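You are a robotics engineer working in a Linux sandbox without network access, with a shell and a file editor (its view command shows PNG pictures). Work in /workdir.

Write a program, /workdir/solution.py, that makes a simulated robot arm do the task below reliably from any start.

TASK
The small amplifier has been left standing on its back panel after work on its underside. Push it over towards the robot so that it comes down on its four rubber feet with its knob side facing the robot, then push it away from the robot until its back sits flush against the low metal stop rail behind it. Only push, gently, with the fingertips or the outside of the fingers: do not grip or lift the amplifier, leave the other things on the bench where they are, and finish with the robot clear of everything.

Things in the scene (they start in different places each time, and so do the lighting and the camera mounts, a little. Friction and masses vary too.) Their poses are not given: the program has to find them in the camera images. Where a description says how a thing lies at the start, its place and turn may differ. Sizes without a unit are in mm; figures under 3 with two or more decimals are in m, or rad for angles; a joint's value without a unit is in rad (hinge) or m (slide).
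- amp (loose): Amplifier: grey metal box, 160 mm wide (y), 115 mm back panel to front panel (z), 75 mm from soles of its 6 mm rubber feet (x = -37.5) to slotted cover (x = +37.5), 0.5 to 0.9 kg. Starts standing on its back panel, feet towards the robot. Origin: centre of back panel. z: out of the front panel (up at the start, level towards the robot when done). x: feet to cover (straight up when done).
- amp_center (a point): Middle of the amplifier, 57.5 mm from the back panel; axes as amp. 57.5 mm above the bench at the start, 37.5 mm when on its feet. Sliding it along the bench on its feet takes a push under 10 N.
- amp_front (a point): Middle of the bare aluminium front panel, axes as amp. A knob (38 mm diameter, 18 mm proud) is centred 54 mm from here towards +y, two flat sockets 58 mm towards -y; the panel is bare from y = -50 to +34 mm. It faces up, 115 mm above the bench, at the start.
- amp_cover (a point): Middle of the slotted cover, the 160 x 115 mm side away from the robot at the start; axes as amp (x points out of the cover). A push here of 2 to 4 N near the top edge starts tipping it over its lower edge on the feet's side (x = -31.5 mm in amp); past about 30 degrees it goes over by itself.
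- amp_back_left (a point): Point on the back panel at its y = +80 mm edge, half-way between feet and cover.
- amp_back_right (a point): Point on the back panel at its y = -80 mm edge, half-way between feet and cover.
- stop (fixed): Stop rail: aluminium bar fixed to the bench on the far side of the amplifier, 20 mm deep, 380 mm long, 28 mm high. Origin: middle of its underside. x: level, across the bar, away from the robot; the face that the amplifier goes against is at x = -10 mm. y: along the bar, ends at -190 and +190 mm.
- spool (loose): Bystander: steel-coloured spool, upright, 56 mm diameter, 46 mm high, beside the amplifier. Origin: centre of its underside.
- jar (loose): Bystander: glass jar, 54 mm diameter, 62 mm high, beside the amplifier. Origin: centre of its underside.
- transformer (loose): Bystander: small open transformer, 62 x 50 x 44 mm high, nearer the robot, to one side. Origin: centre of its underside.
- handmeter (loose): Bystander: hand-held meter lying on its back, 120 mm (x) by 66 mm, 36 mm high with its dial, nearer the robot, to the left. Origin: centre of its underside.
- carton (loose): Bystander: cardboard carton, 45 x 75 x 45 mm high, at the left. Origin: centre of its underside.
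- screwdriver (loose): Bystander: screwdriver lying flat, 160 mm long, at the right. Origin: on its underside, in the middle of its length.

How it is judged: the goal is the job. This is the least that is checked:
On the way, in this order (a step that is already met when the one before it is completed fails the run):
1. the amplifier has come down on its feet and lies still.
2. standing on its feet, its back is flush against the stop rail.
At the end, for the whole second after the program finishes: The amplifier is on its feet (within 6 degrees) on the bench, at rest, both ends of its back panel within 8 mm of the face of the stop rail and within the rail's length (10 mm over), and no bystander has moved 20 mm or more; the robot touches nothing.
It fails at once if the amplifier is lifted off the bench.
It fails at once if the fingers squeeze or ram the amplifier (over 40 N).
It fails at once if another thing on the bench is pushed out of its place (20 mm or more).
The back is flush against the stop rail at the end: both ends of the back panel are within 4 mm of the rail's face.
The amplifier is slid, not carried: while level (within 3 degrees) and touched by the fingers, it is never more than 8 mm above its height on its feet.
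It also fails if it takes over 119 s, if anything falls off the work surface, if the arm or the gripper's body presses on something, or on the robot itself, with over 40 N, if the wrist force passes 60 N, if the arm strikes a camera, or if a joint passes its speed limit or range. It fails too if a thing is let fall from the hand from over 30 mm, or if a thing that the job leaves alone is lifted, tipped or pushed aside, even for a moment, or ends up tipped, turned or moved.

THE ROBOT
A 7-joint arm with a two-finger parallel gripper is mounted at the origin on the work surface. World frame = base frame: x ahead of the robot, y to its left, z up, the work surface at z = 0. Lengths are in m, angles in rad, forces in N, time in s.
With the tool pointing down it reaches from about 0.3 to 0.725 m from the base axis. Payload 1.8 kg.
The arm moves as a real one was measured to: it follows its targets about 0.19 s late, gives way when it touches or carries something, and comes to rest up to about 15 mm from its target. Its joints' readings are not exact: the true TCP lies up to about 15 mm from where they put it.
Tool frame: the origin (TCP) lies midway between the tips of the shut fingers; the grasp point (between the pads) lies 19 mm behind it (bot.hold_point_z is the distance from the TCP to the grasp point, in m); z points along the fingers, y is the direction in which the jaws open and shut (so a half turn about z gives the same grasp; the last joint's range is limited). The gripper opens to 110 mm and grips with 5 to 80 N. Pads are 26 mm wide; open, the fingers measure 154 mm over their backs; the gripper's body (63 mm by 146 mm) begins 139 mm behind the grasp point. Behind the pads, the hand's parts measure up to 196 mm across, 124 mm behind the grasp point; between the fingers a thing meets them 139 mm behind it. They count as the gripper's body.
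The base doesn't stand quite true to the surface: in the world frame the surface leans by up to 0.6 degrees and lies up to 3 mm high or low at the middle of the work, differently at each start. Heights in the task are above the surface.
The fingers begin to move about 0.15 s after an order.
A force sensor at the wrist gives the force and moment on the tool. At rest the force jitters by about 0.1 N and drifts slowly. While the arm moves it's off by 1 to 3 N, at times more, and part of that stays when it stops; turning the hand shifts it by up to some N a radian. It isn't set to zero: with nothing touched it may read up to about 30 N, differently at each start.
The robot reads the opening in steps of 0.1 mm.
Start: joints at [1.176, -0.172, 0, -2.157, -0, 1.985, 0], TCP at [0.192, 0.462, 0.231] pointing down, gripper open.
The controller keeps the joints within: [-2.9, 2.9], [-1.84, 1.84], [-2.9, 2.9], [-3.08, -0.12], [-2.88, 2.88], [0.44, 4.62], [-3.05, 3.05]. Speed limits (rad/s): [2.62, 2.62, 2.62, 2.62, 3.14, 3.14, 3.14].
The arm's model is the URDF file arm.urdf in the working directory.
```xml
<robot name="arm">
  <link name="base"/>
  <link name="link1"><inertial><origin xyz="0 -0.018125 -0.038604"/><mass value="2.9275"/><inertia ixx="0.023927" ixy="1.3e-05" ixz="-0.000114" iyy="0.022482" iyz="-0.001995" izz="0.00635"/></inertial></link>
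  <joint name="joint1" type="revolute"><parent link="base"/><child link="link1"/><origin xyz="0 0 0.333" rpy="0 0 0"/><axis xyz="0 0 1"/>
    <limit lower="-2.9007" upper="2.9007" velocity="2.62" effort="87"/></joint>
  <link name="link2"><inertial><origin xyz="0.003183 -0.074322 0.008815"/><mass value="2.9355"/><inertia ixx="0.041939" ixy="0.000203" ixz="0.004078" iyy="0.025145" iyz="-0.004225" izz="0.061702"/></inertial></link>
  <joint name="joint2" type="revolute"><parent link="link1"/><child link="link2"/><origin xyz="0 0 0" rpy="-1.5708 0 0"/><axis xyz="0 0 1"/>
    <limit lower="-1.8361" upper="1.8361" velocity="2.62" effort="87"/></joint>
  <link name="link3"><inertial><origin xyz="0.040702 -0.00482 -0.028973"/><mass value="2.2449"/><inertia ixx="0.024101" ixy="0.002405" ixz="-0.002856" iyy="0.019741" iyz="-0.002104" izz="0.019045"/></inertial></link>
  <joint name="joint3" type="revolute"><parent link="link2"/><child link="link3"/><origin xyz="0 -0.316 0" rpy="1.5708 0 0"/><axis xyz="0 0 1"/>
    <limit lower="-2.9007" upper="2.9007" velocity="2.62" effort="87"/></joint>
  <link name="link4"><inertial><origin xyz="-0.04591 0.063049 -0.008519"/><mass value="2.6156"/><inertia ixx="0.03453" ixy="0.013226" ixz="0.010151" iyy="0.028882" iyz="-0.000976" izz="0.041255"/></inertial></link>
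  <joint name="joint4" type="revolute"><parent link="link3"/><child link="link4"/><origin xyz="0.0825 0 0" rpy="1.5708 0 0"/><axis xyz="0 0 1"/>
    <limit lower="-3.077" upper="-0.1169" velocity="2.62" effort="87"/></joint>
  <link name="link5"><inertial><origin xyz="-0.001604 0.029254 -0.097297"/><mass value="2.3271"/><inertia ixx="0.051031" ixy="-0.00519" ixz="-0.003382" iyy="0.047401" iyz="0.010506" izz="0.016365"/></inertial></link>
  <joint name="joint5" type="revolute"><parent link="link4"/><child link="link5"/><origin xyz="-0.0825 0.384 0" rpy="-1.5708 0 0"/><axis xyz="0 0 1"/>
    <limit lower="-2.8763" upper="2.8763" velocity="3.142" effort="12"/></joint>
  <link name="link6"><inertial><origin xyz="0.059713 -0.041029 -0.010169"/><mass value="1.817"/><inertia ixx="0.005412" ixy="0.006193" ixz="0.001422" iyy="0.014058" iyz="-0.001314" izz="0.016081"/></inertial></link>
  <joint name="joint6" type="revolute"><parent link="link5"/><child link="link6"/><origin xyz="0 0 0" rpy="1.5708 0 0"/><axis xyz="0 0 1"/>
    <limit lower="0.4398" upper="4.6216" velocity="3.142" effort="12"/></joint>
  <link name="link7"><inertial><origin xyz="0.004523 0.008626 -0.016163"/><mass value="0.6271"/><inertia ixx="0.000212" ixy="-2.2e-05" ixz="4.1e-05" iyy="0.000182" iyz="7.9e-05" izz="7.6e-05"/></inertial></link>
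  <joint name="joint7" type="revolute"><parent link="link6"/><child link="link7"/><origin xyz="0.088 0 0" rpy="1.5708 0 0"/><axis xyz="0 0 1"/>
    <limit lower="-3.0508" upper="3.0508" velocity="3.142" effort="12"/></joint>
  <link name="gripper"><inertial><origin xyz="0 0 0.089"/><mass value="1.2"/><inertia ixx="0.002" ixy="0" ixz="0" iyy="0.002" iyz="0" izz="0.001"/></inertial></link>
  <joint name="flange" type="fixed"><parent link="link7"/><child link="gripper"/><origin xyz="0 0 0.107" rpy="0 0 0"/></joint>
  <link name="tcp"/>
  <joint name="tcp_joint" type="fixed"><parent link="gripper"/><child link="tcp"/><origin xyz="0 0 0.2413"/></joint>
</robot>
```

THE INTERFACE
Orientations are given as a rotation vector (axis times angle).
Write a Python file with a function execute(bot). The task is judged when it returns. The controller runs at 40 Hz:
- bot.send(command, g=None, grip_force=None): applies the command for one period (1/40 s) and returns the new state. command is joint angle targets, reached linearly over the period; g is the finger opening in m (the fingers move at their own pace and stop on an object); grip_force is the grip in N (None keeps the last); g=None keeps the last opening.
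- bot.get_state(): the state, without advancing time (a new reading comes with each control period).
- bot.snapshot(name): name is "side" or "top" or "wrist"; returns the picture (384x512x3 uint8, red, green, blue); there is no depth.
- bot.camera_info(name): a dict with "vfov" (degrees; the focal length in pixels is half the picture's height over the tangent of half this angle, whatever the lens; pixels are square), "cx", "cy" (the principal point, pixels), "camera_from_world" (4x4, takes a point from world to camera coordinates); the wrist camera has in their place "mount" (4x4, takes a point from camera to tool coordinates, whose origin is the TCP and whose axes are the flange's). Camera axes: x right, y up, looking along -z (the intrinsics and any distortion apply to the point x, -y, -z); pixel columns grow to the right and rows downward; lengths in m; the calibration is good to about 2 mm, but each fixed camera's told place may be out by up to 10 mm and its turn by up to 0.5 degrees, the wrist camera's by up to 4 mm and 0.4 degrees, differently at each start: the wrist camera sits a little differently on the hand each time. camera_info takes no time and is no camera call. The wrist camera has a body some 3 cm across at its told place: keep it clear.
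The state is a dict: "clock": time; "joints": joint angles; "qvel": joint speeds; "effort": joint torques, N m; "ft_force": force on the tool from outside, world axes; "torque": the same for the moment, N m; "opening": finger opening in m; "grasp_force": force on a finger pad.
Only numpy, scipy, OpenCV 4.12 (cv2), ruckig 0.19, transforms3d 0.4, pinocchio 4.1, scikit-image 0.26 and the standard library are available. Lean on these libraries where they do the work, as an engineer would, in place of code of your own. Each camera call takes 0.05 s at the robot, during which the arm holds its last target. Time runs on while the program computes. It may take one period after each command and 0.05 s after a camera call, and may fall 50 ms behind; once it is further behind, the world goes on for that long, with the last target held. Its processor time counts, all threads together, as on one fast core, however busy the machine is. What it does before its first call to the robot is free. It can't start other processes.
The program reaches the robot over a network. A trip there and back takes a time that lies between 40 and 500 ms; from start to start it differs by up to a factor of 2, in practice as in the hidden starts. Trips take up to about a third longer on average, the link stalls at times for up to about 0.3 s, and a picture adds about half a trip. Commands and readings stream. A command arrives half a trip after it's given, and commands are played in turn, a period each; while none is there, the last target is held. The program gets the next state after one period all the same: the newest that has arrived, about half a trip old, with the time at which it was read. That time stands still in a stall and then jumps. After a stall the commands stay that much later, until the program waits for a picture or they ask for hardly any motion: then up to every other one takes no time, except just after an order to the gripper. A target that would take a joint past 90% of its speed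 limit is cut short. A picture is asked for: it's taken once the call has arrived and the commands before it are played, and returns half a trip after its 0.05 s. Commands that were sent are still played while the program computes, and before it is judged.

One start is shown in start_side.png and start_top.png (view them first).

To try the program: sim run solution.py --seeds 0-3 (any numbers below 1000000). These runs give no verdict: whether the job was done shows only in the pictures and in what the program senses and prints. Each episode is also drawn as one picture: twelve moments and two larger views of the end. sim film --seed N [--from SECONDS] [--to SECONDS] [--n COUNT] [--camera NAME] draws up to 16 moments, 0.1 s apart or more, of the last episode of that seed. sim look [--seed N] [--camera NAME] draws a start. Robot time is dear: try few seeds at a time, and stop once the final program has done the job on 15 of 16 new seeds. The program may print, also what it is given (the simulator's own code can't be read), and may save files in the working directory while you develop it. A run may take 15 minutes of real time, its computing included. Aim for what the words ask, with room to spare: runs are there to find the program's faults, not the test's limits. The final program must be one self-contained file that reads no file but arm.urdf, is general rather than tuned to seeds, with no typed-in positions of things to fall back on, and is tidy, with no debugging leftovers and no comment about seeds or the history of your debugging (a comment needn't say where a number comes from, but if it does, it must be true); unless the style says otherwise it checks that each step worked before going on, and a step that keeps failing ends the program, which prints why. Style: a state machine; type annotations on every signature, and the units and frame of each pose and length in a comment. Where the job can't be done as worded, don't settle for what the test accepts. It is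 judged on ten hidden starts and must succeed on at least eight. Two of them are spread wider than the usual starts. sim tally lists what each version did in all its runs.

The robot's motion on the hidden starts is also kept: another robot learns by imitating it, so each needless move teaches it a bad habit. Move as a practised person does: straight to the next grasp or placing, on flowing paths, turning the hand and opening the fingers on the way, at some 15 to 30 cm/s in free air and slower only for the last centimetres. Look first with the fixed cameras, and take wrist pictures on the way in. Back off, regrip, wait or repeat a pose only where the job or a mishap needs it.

View /workdir/start_side.png

View /workdir/start_top.png

```bash
cd /workdir; ls -la; sim --help; nproc; python --version
```

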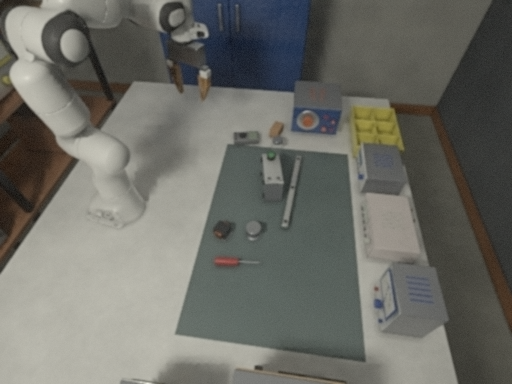

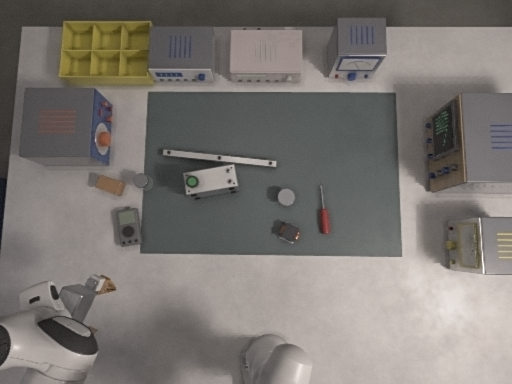

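```text
total 496
drwxr-xr-x  3 agent agent   4096 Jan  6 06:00 .
drwxr-xr-x 23 root  root    4096 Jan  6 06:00 ..
-rw-r--r--  1 agent agent   3548 Jan  1  1970 arm.urdf
drwxr-xr-x  2 agent agent   4096 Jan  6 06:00 pics
-rw-r--r--  1 agent agent 252146 Jan  1  1970 start_side.png
-rw-r--r--  1 agent agent 236710 Jan  1  1970 start_top.png
usage: sim [-h] {run,look,film,tally} ...

positional arguments:
  {run,look,film,tally}

options:
  -h, --help            show this help message and exit
4
Python 3.13.15
```

```bash
cd /workdir; ls pics; sim run --help; sim look --help; sim film --help; sim tally --help; cat arm.urdf | head -5
```

```text
usage: sim run [-h] [--seeds SEEDS] [--film] program

positional arguments:
  program

options:
  -h, --help     show this help message and exit
  --seeds SEEDS
  --film
usage: sim look [-h] [--seed SEED] [--camera CAMERA]

options:
  -h, --help       show this help message and exit
  --seed SEED
  --camera CAMERA
usage: sim film [-h] [--seed SEED] [--from START] [--to STOP] [--n N]
                [--camera CAMERA]

options:
  -h, --help       show this help message and exit
  --seed SEED
  --from START
  --to STOP
  --n N
  --camera CAMERA
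usage: sim tally [-h] [program]

positional arguments:
  program

options:
  -h, --help  show this help message and exit
<robot name="arm">
  <link name="base"/>
  <link name="link1"><inertial><origin xyz="0 -0.018125 -0.038604"/><mass value="2.9275"/><inertia ixx="0.023927" ixy="1.3e-05" ixz="-0.000114" iyy="0.022482" iyz="-0.001995" izz="0.00635"/></inertial></link>
  <joint name="joint1" type="revolute"><parent link="base"/><child link="link1"/><origin xyz="0 0 0.333" rpy="0 0 0"/><axis xyz="0 0 1"/>
    <limit lower="-2.9007" upper="2.9007" velocity="2.62" effort="87"/></joint>
```

```bash
cd /workdir; mkdir -p dev data; cat > dev/probe0.py <<'E'
import numpy as np, pickle, time, os
def execute(bot):
    d={}
    d['s0']=bot.get_state()
    for n in ['top','side','wrist']:
        d[n]=bot.snapshot(n); d[n+'_info']=bot.camera_info(n)
        print(n,d[n+'_info'],bot.get_state()['clock'])
    d['top2']=bot.snapshot('top')
    print(bot.get_state(), bot.hold_point_z, [a for a in dir(bot) if not a.startswith('_')])
    k=len(os.listdir('/workdir/data'))
    pickle.dump(d,open(f'/workdir/data/p0_{k}_{time.time_ns()}.pkl','wb'))
E
time sim run dev/probe0.py --seeds 0-1; ls data pics; for s in 2 3; do sim look --seed $s --camera top; done
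```

```text
seed 0: ran (4.02 s)
  peaks (forces smoothed over 0.04 s; joint_speed as a share of its limit): {'wrist_N': 0.04, 'joint_speed': 0.0}
  printed:
    top {'vfov': 54.06282215181644, 'cx': 248.64917615123122, 'cy': 195.4643539576094, 'camera_from_world': array([[-0.0101805 , -0.99994062, -0.00388772,  0.04918576],
           [ 0.99346207, -0.0105565 ,  0.11367354, -0.50561485],
           [-0.11370783, -0.00270505,  0.99351055, -1.18089267],
           [ 0.        ,  0.        ,  0.        ,  1.        ]])} 0.4833
    side {'vfov': 63.59779223644106, 'cx': 252.3314918131913, 'cy': 194.53808169181227, 'camera_from_world': array([[ 0.9892937 ,  0.14590259,  0.00322583, -0.49639032],
           [-0.11379209,  0.75735143,  0.64301646, -0.03957399],
           [ 0.09137468, -0.63649921,  0.76584556, -1.2233477 ],
           [ 0.        ,  0.        ,  0.        ,  1.        ]])} 1.1417
    wrist {'vfov': 69.31979126765548, 'cx': 255.66803189005793, 'cy': 191.4096613076416, 'mount': array([[-7.54554462e-04,  9.75417166e-01,  2.20365112e-01,
             7.46315425e-02],
           [ 9.99999709e-01,  7.10295796e-04,  2.80078498e-04,
             2.40467398e-03],
           [ 1.16668962e-04,  2.20365259e-01, -9.75417418e-01,
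            -2.21118482e-01],
           [ 0.00000000e+00,  0.00000000e+00,  0.00000000e+00,
             1.00000000e+00]])} 1.8333
    {'clock': 2.5083, 'joints': array([ 1.17600869e+00, -1.72899520e-01,  2.37690257e-06, -2.16027380e+00,
            2.85182907e-06,  1.98541366e+00, -1.05822864e-05]), 'qvel': array([-0.00038412,  0.00094763,  0.00138165, -0.00045038,  0.0004729 ,
           -0.00148816, -0.00076287]), 'effort': array([-8.46641914e-02, -2.71952342e+01, -2.55600915e-01,  2.53765868e+01,
            7.66950393e-01,  2.66159884e+00,  2.34295376e-02]), 'ft_force': array([  5.78776447,  11.15987184, -18.74680824]), 'torque': array([ 0.27987898, -0.3593956 , -0.11922359]), 'grasp_force': 0.0, 'opening': 0.11052000000000001} 0.0189 ['PlanningError', 'camera_info', 'get_state', 'hold_point_z', 'send', 'snapshot']
seed 1: ran (2.81 s)
  peaks (forces smoothed over 0.04 s; joint_speed as a share of its limit): {'wrist_N': 0.04, 'joint_speed': 0.0}
  printed:
    top {'vfov': 54.06282215181644, 'cx': 248.64917615123122, 'cy': 195.4643539576094, 'camera_from_world': array([[-0.01995369, -0.99978777, -0.00512559,  0.07375512],
           [ 0.99313632, -0.02041137,  0.11516784, -0.49615138],
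           [-0.11524802, -0.00279239,  0.99333282, -1.19762491],
           [ 0.        ,  0.        ,  0.        ,  1.        ]])} 0.2667
    side {'vfov': 63.59779223644106, 'cx': 252.3314918131913, 'cy': 194.53808169181227, 'camera_from_world': array([[ 0.99269894,  0.11722617, -0.02840494, -0.4967837 ],
           [-0.07343372,  0.7741889 ,  0.62868039, -0.06312869],
           [ 0.09568859, -0.62200448,  0.77714486, -1.22755764],
           [ 0.        ,  0.        ,  0.        ,  1.        ]])} 0.6417
    wrist {'vfov': 69.31979126765548, 'cx': 255.66803189005793, 'cy': 191.4096613076416, 'mount': array([[-7.54554462e-04,  9.75417166e-01,  2.20365112e-01,
             7.46316377e-02],
           [ 9.99999709e-01,  7.10295796e-04,  2.80078498e-04,
             2.40377312e-03],
           [ 1.16668962e-04,  2.20365259e-01, -9.75417418e-01,
            -2.21118382e-01],
           [ 0.00000000e+00,  0.00000000e+00,  0.00000000e+00,
             1.00000000e+00]])} 1.0167
    {'clock': 1.4, 'joints': array([ 1.17603823e+00, -1.72901482e-01, -6.83938274e-06, -2.16027014e+00,
            1.09670967e-05,  1.98541734e+00, -4.36230117e-05]), 'qvel': array([ 2.52832684e-04,  4.42622905e-04,  2.93242307e-04, -1.96887437e-05,
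            6.19396458e-04,  5.88010643e-05,  1.74635042e-04]), 'effort': array([ -0.20668794, -26.93067654,  -0.40960971,  25.41387638,
             0.74761303,   2.71502566,   0.0301225 ]), 'ft_force': array([  1.54584404, -10.69006372,  -4.648985  ]), 'torque': array([-0.12434206,  0.04318268, -0.13077908]), 'grasp_force': 0.0, 'opening': 0.11052000000000001} 0.0189 ['PlanningError', 'camera_info', 'get_state', 'hold_point_z', 'send', 'snapshot']
2 run
data:
p0_0_1799215263417252967.pkl
p0_1_1799215264330812193.pkl

pics:
picture: /workdir/pics/look_1.png
picture: /workdir/pics/look_2.png

real	0m18.565s
user	0m0.022s
sys	0m0.022s
```

```bash
cd /workdir; cat > dev/v.py <<'E'
import pickle,glob,cv2,numpy as np
for i,f in enumerate(sorted(glob.glob('data/p0_*'))):
    d=pickle.load(open(f,'rb'))
    for n in ['top','side','wrist']:
        cv2.imwrite(f'pics/a{i}_{n}.png',cv2.resize(d[n][...,::-1],None,fx=3,fy=3,interpolation=cv2.INTER_CUBIC))
    print(np.std(d['top'].astype(float)-d['top2']))
E
python dev/v.py; ls pics; python -c "
import cv2;print(cv2.imread('/workdir/pics/look_1.png').shape)"
```

View /workdir/pics/a0_top.png

View /workdir/pics/a0_side.png

View /workdir/pics/a0_wrist.png

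```text
1.9380291399357505
1.9445245518833285
a0_side.png
a0_top.png
a0_wrist.png
a1_side.png
a1_top.png
a1_wrist.png
look_1.png
look_2.png
(384, 512, 3)
```

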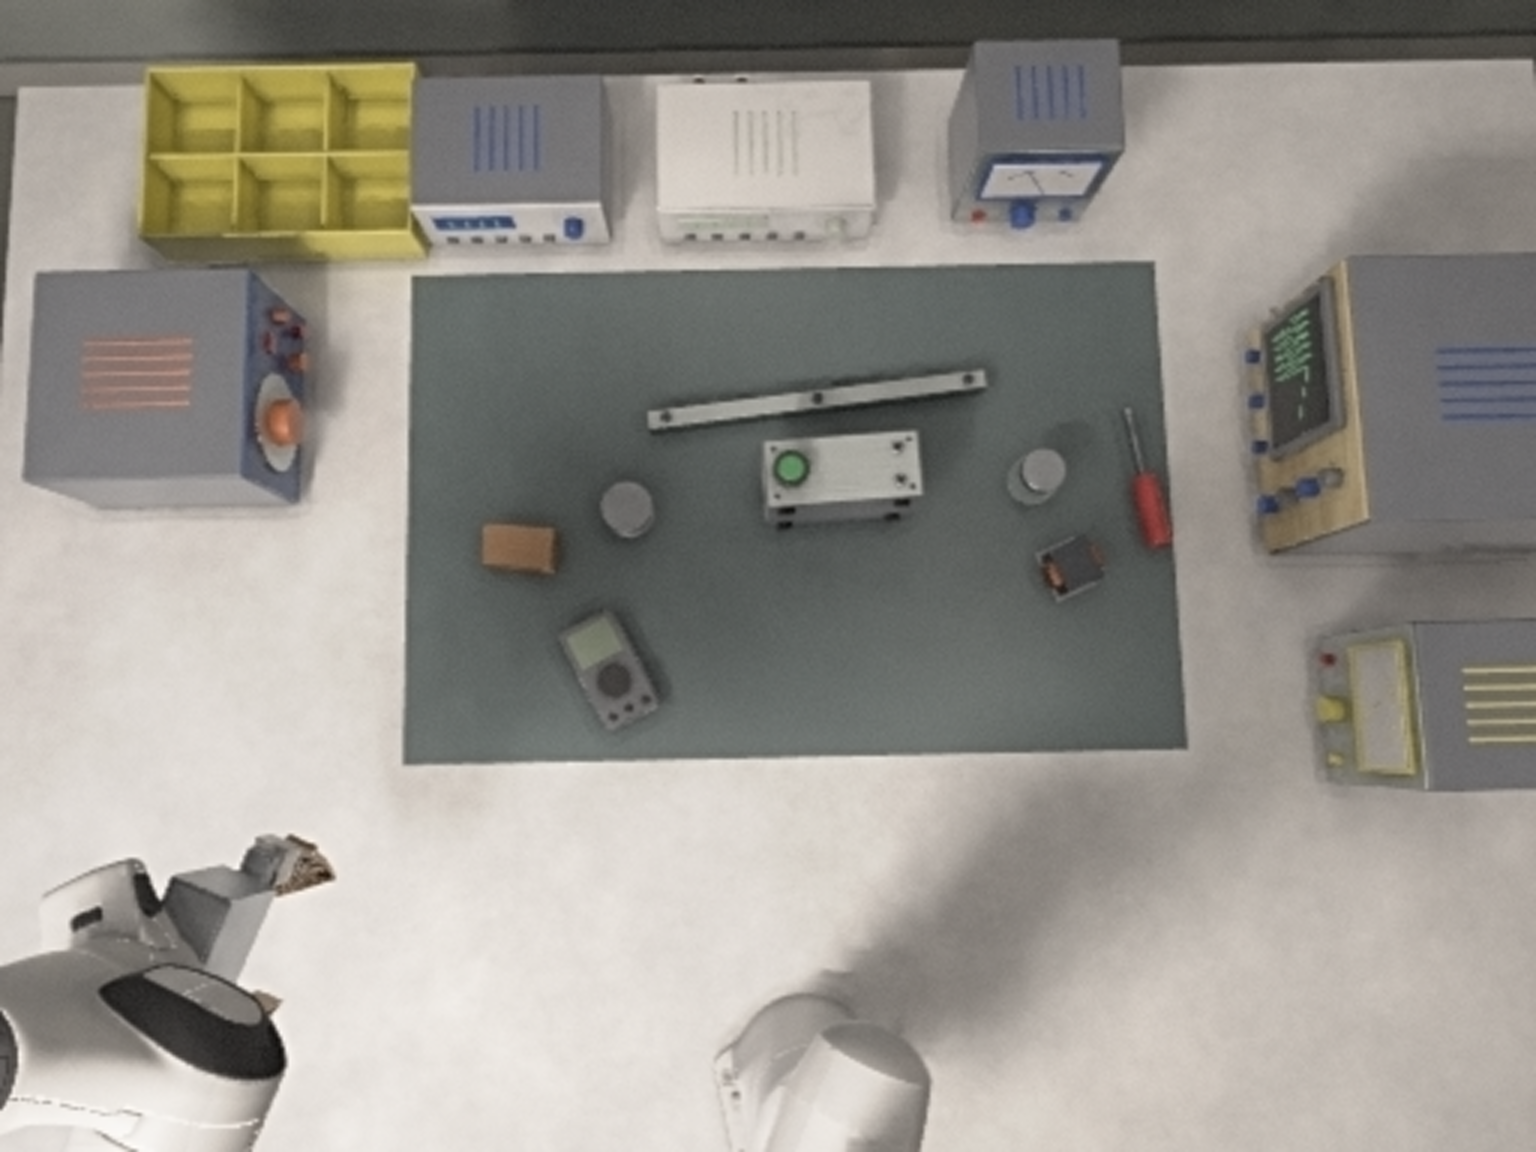

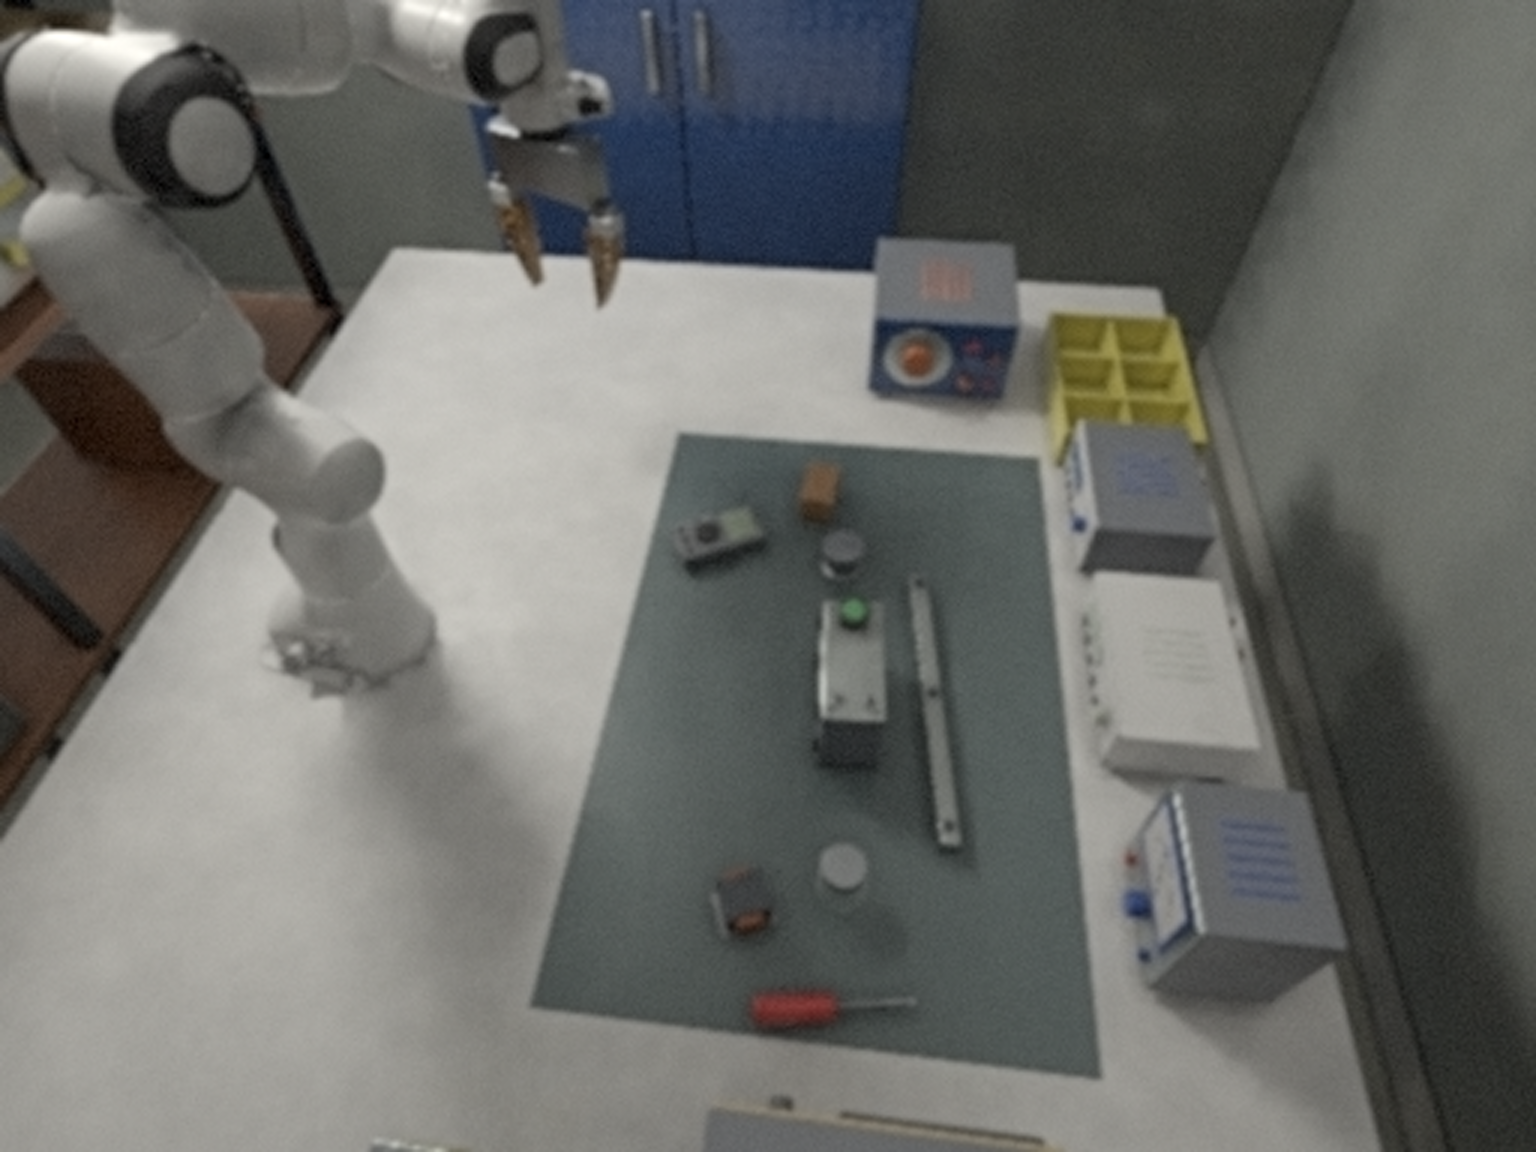

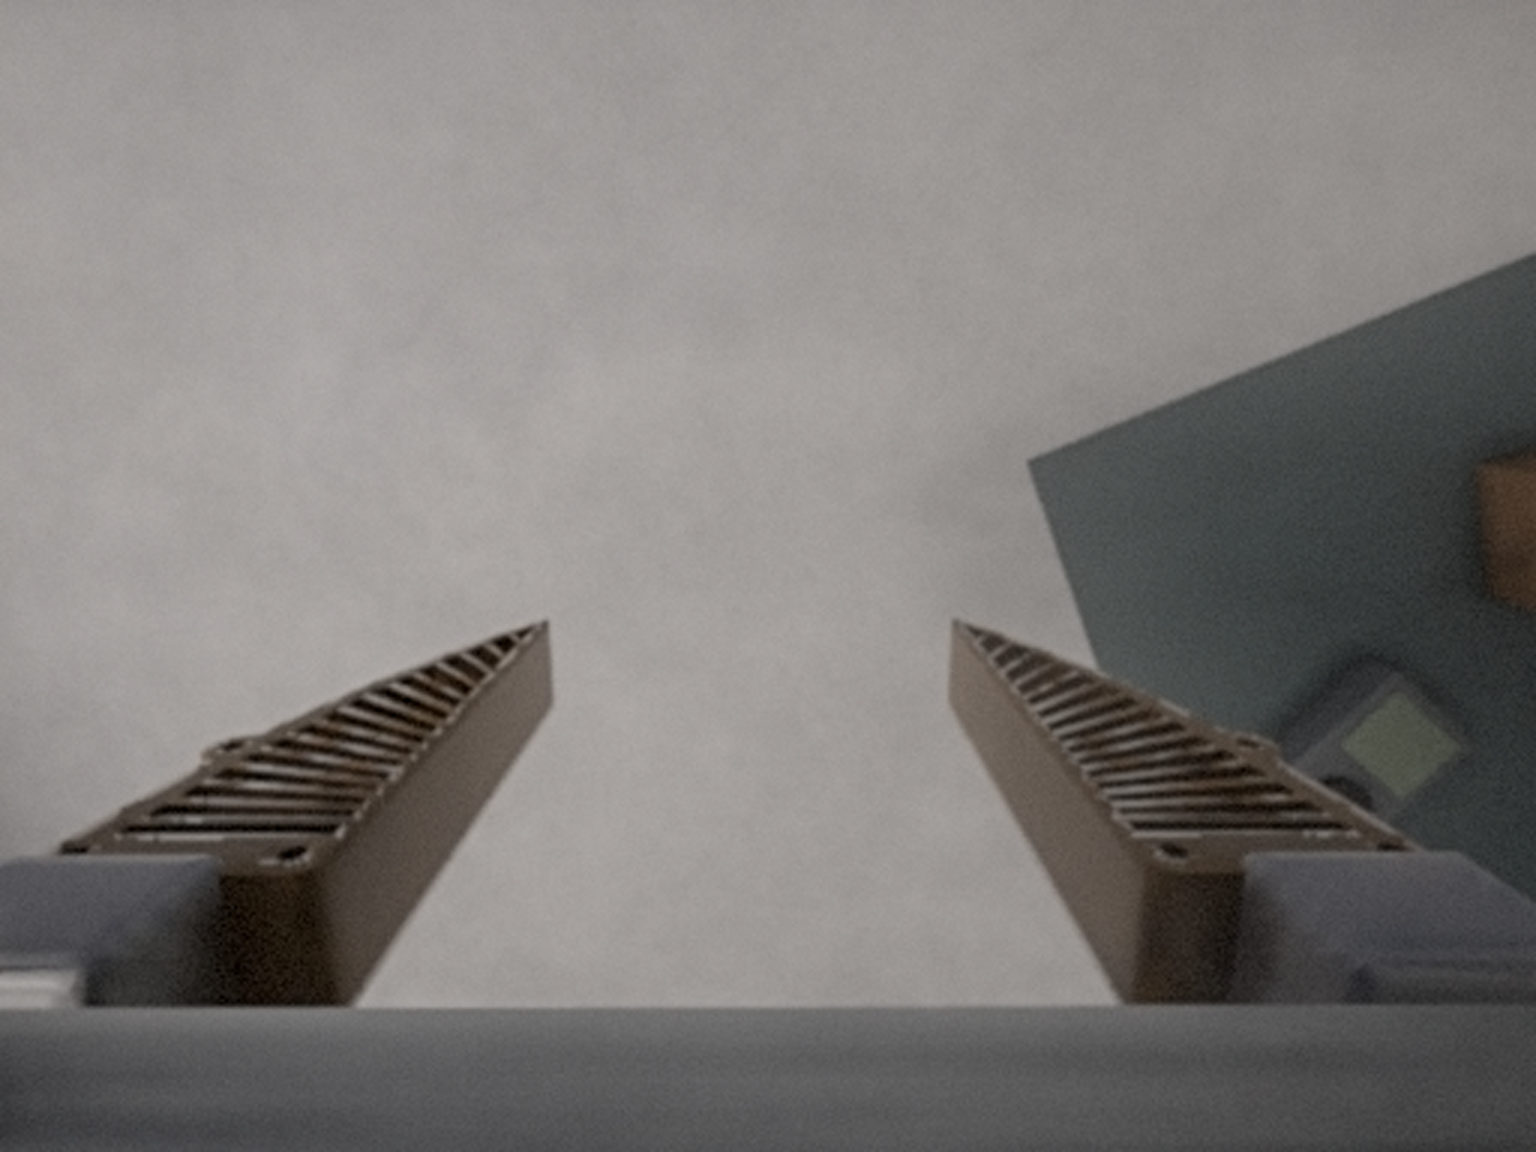

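```bash
cd /workdir; for s in $(seq 4 25); do sim look --seed $s --camera top; done | tail -1; python -c "
import cv2,numpy as np
ims=[cv2.imread(f'pics/look_{i}.png')[60:300,60:460] for i in range(1,25)]
cv2.imwrite('pics/m.png',np.vstack([np.hstack(ims[i*4:i*4+4]) for i in range(6)]))"; sim tally
```

View /workdir/pics/m.png

```text
picture: /workdir/pics/look_24.png
version 1, dev/probe0.py: 2 runs, on seeds 0-1; peak wrist force 0 N, highest fall 0 mm, largest shift of a thing to be left alone 0 mm
The program as it stands hasn't run.
```

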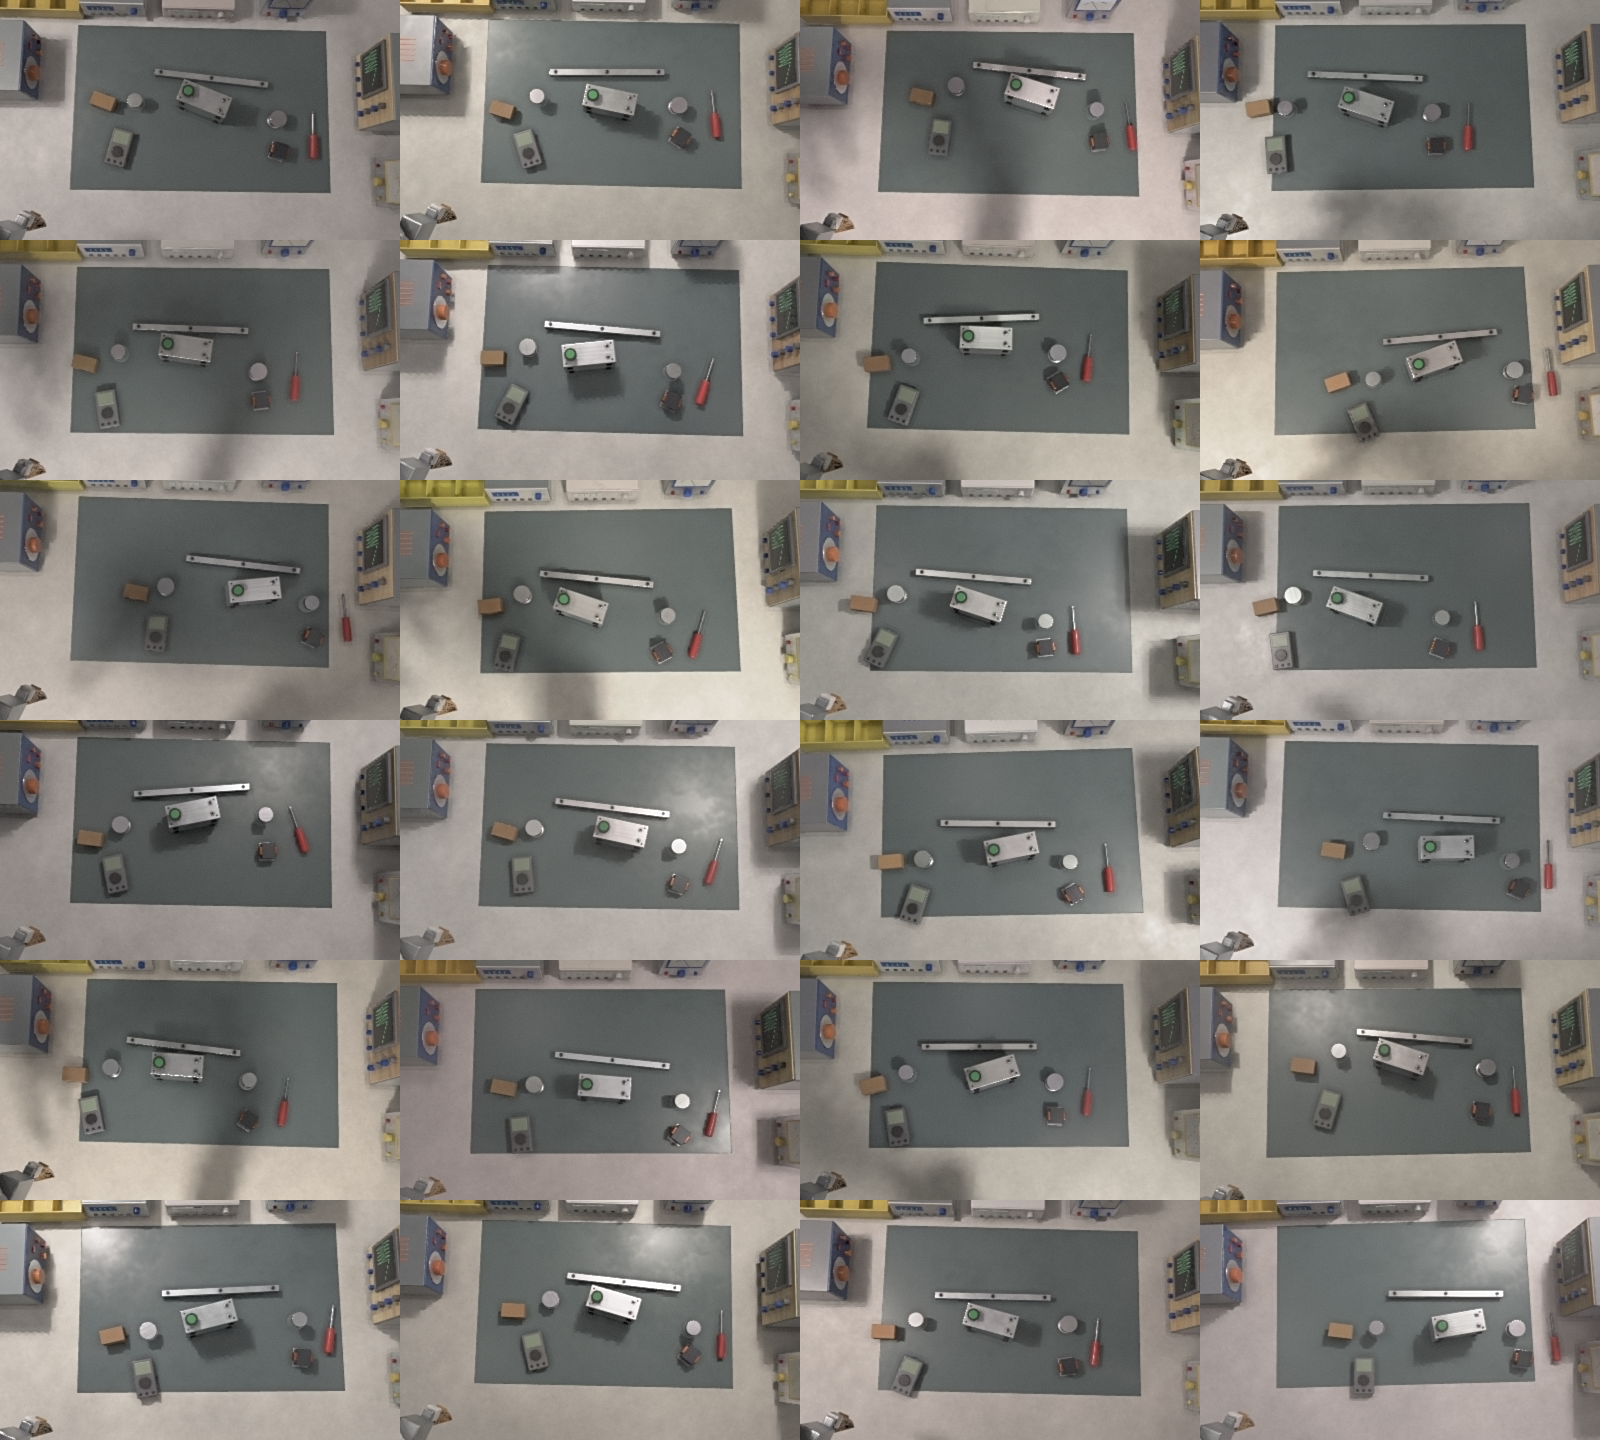

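```bash
cd /workdir; cat > dev/o.py <<'E'
import pickle,glob,cv2,numpy as np
ds=[pickle.load(open(f,'rb')) for f in sorted(glob.glob('data/p0_*'))]
def ortho(img,info,z,x0,x1,y0,y1,res):
    xs=np.arange(x1,x0,-res); ys=np.arange(y1,y0,-res)
    X,Y=np.meshgrid(xs,ys,indexing='ij')
    P=np.stack([X,Y,X*0+z,X*0+1],-1)@info['camera_from_world'].T
    f=192/np.tan(np.radians(info['vfov']/2))
    u=info['cx']+f*P[...,0]/-P[...,2]; v=info['cy']-f*P[...,1]/-P[...,2]
    return cv2.remap(img,u.astype('f4'),v.astype('f4'),cv2.INTER_CUBIC)
o=[ortho(d['top'],d['top_info'],.115,.42,.72,-.3,.3,.0005) for d in ds]
cv2.imwrite('pics/o.png',np.vstack(o)[...,::-1])
for d in ds: print(np.linalg.inv(d['top_info']['camera_from_world'])[:3,3],np.linalg.inv(d['side_info']['camera_from_world'])[:3,3])
E
python dev/o.py
```

View /workdir/pics/o.png

```text
[0.35619375 0.06026811 1.24715885] [ 0.60598413 -0.65643676  0.97956676]
[0.36853316 0.04065095 1.23089558] [ 0.59835562 -0.67626378  0.96394341]
```

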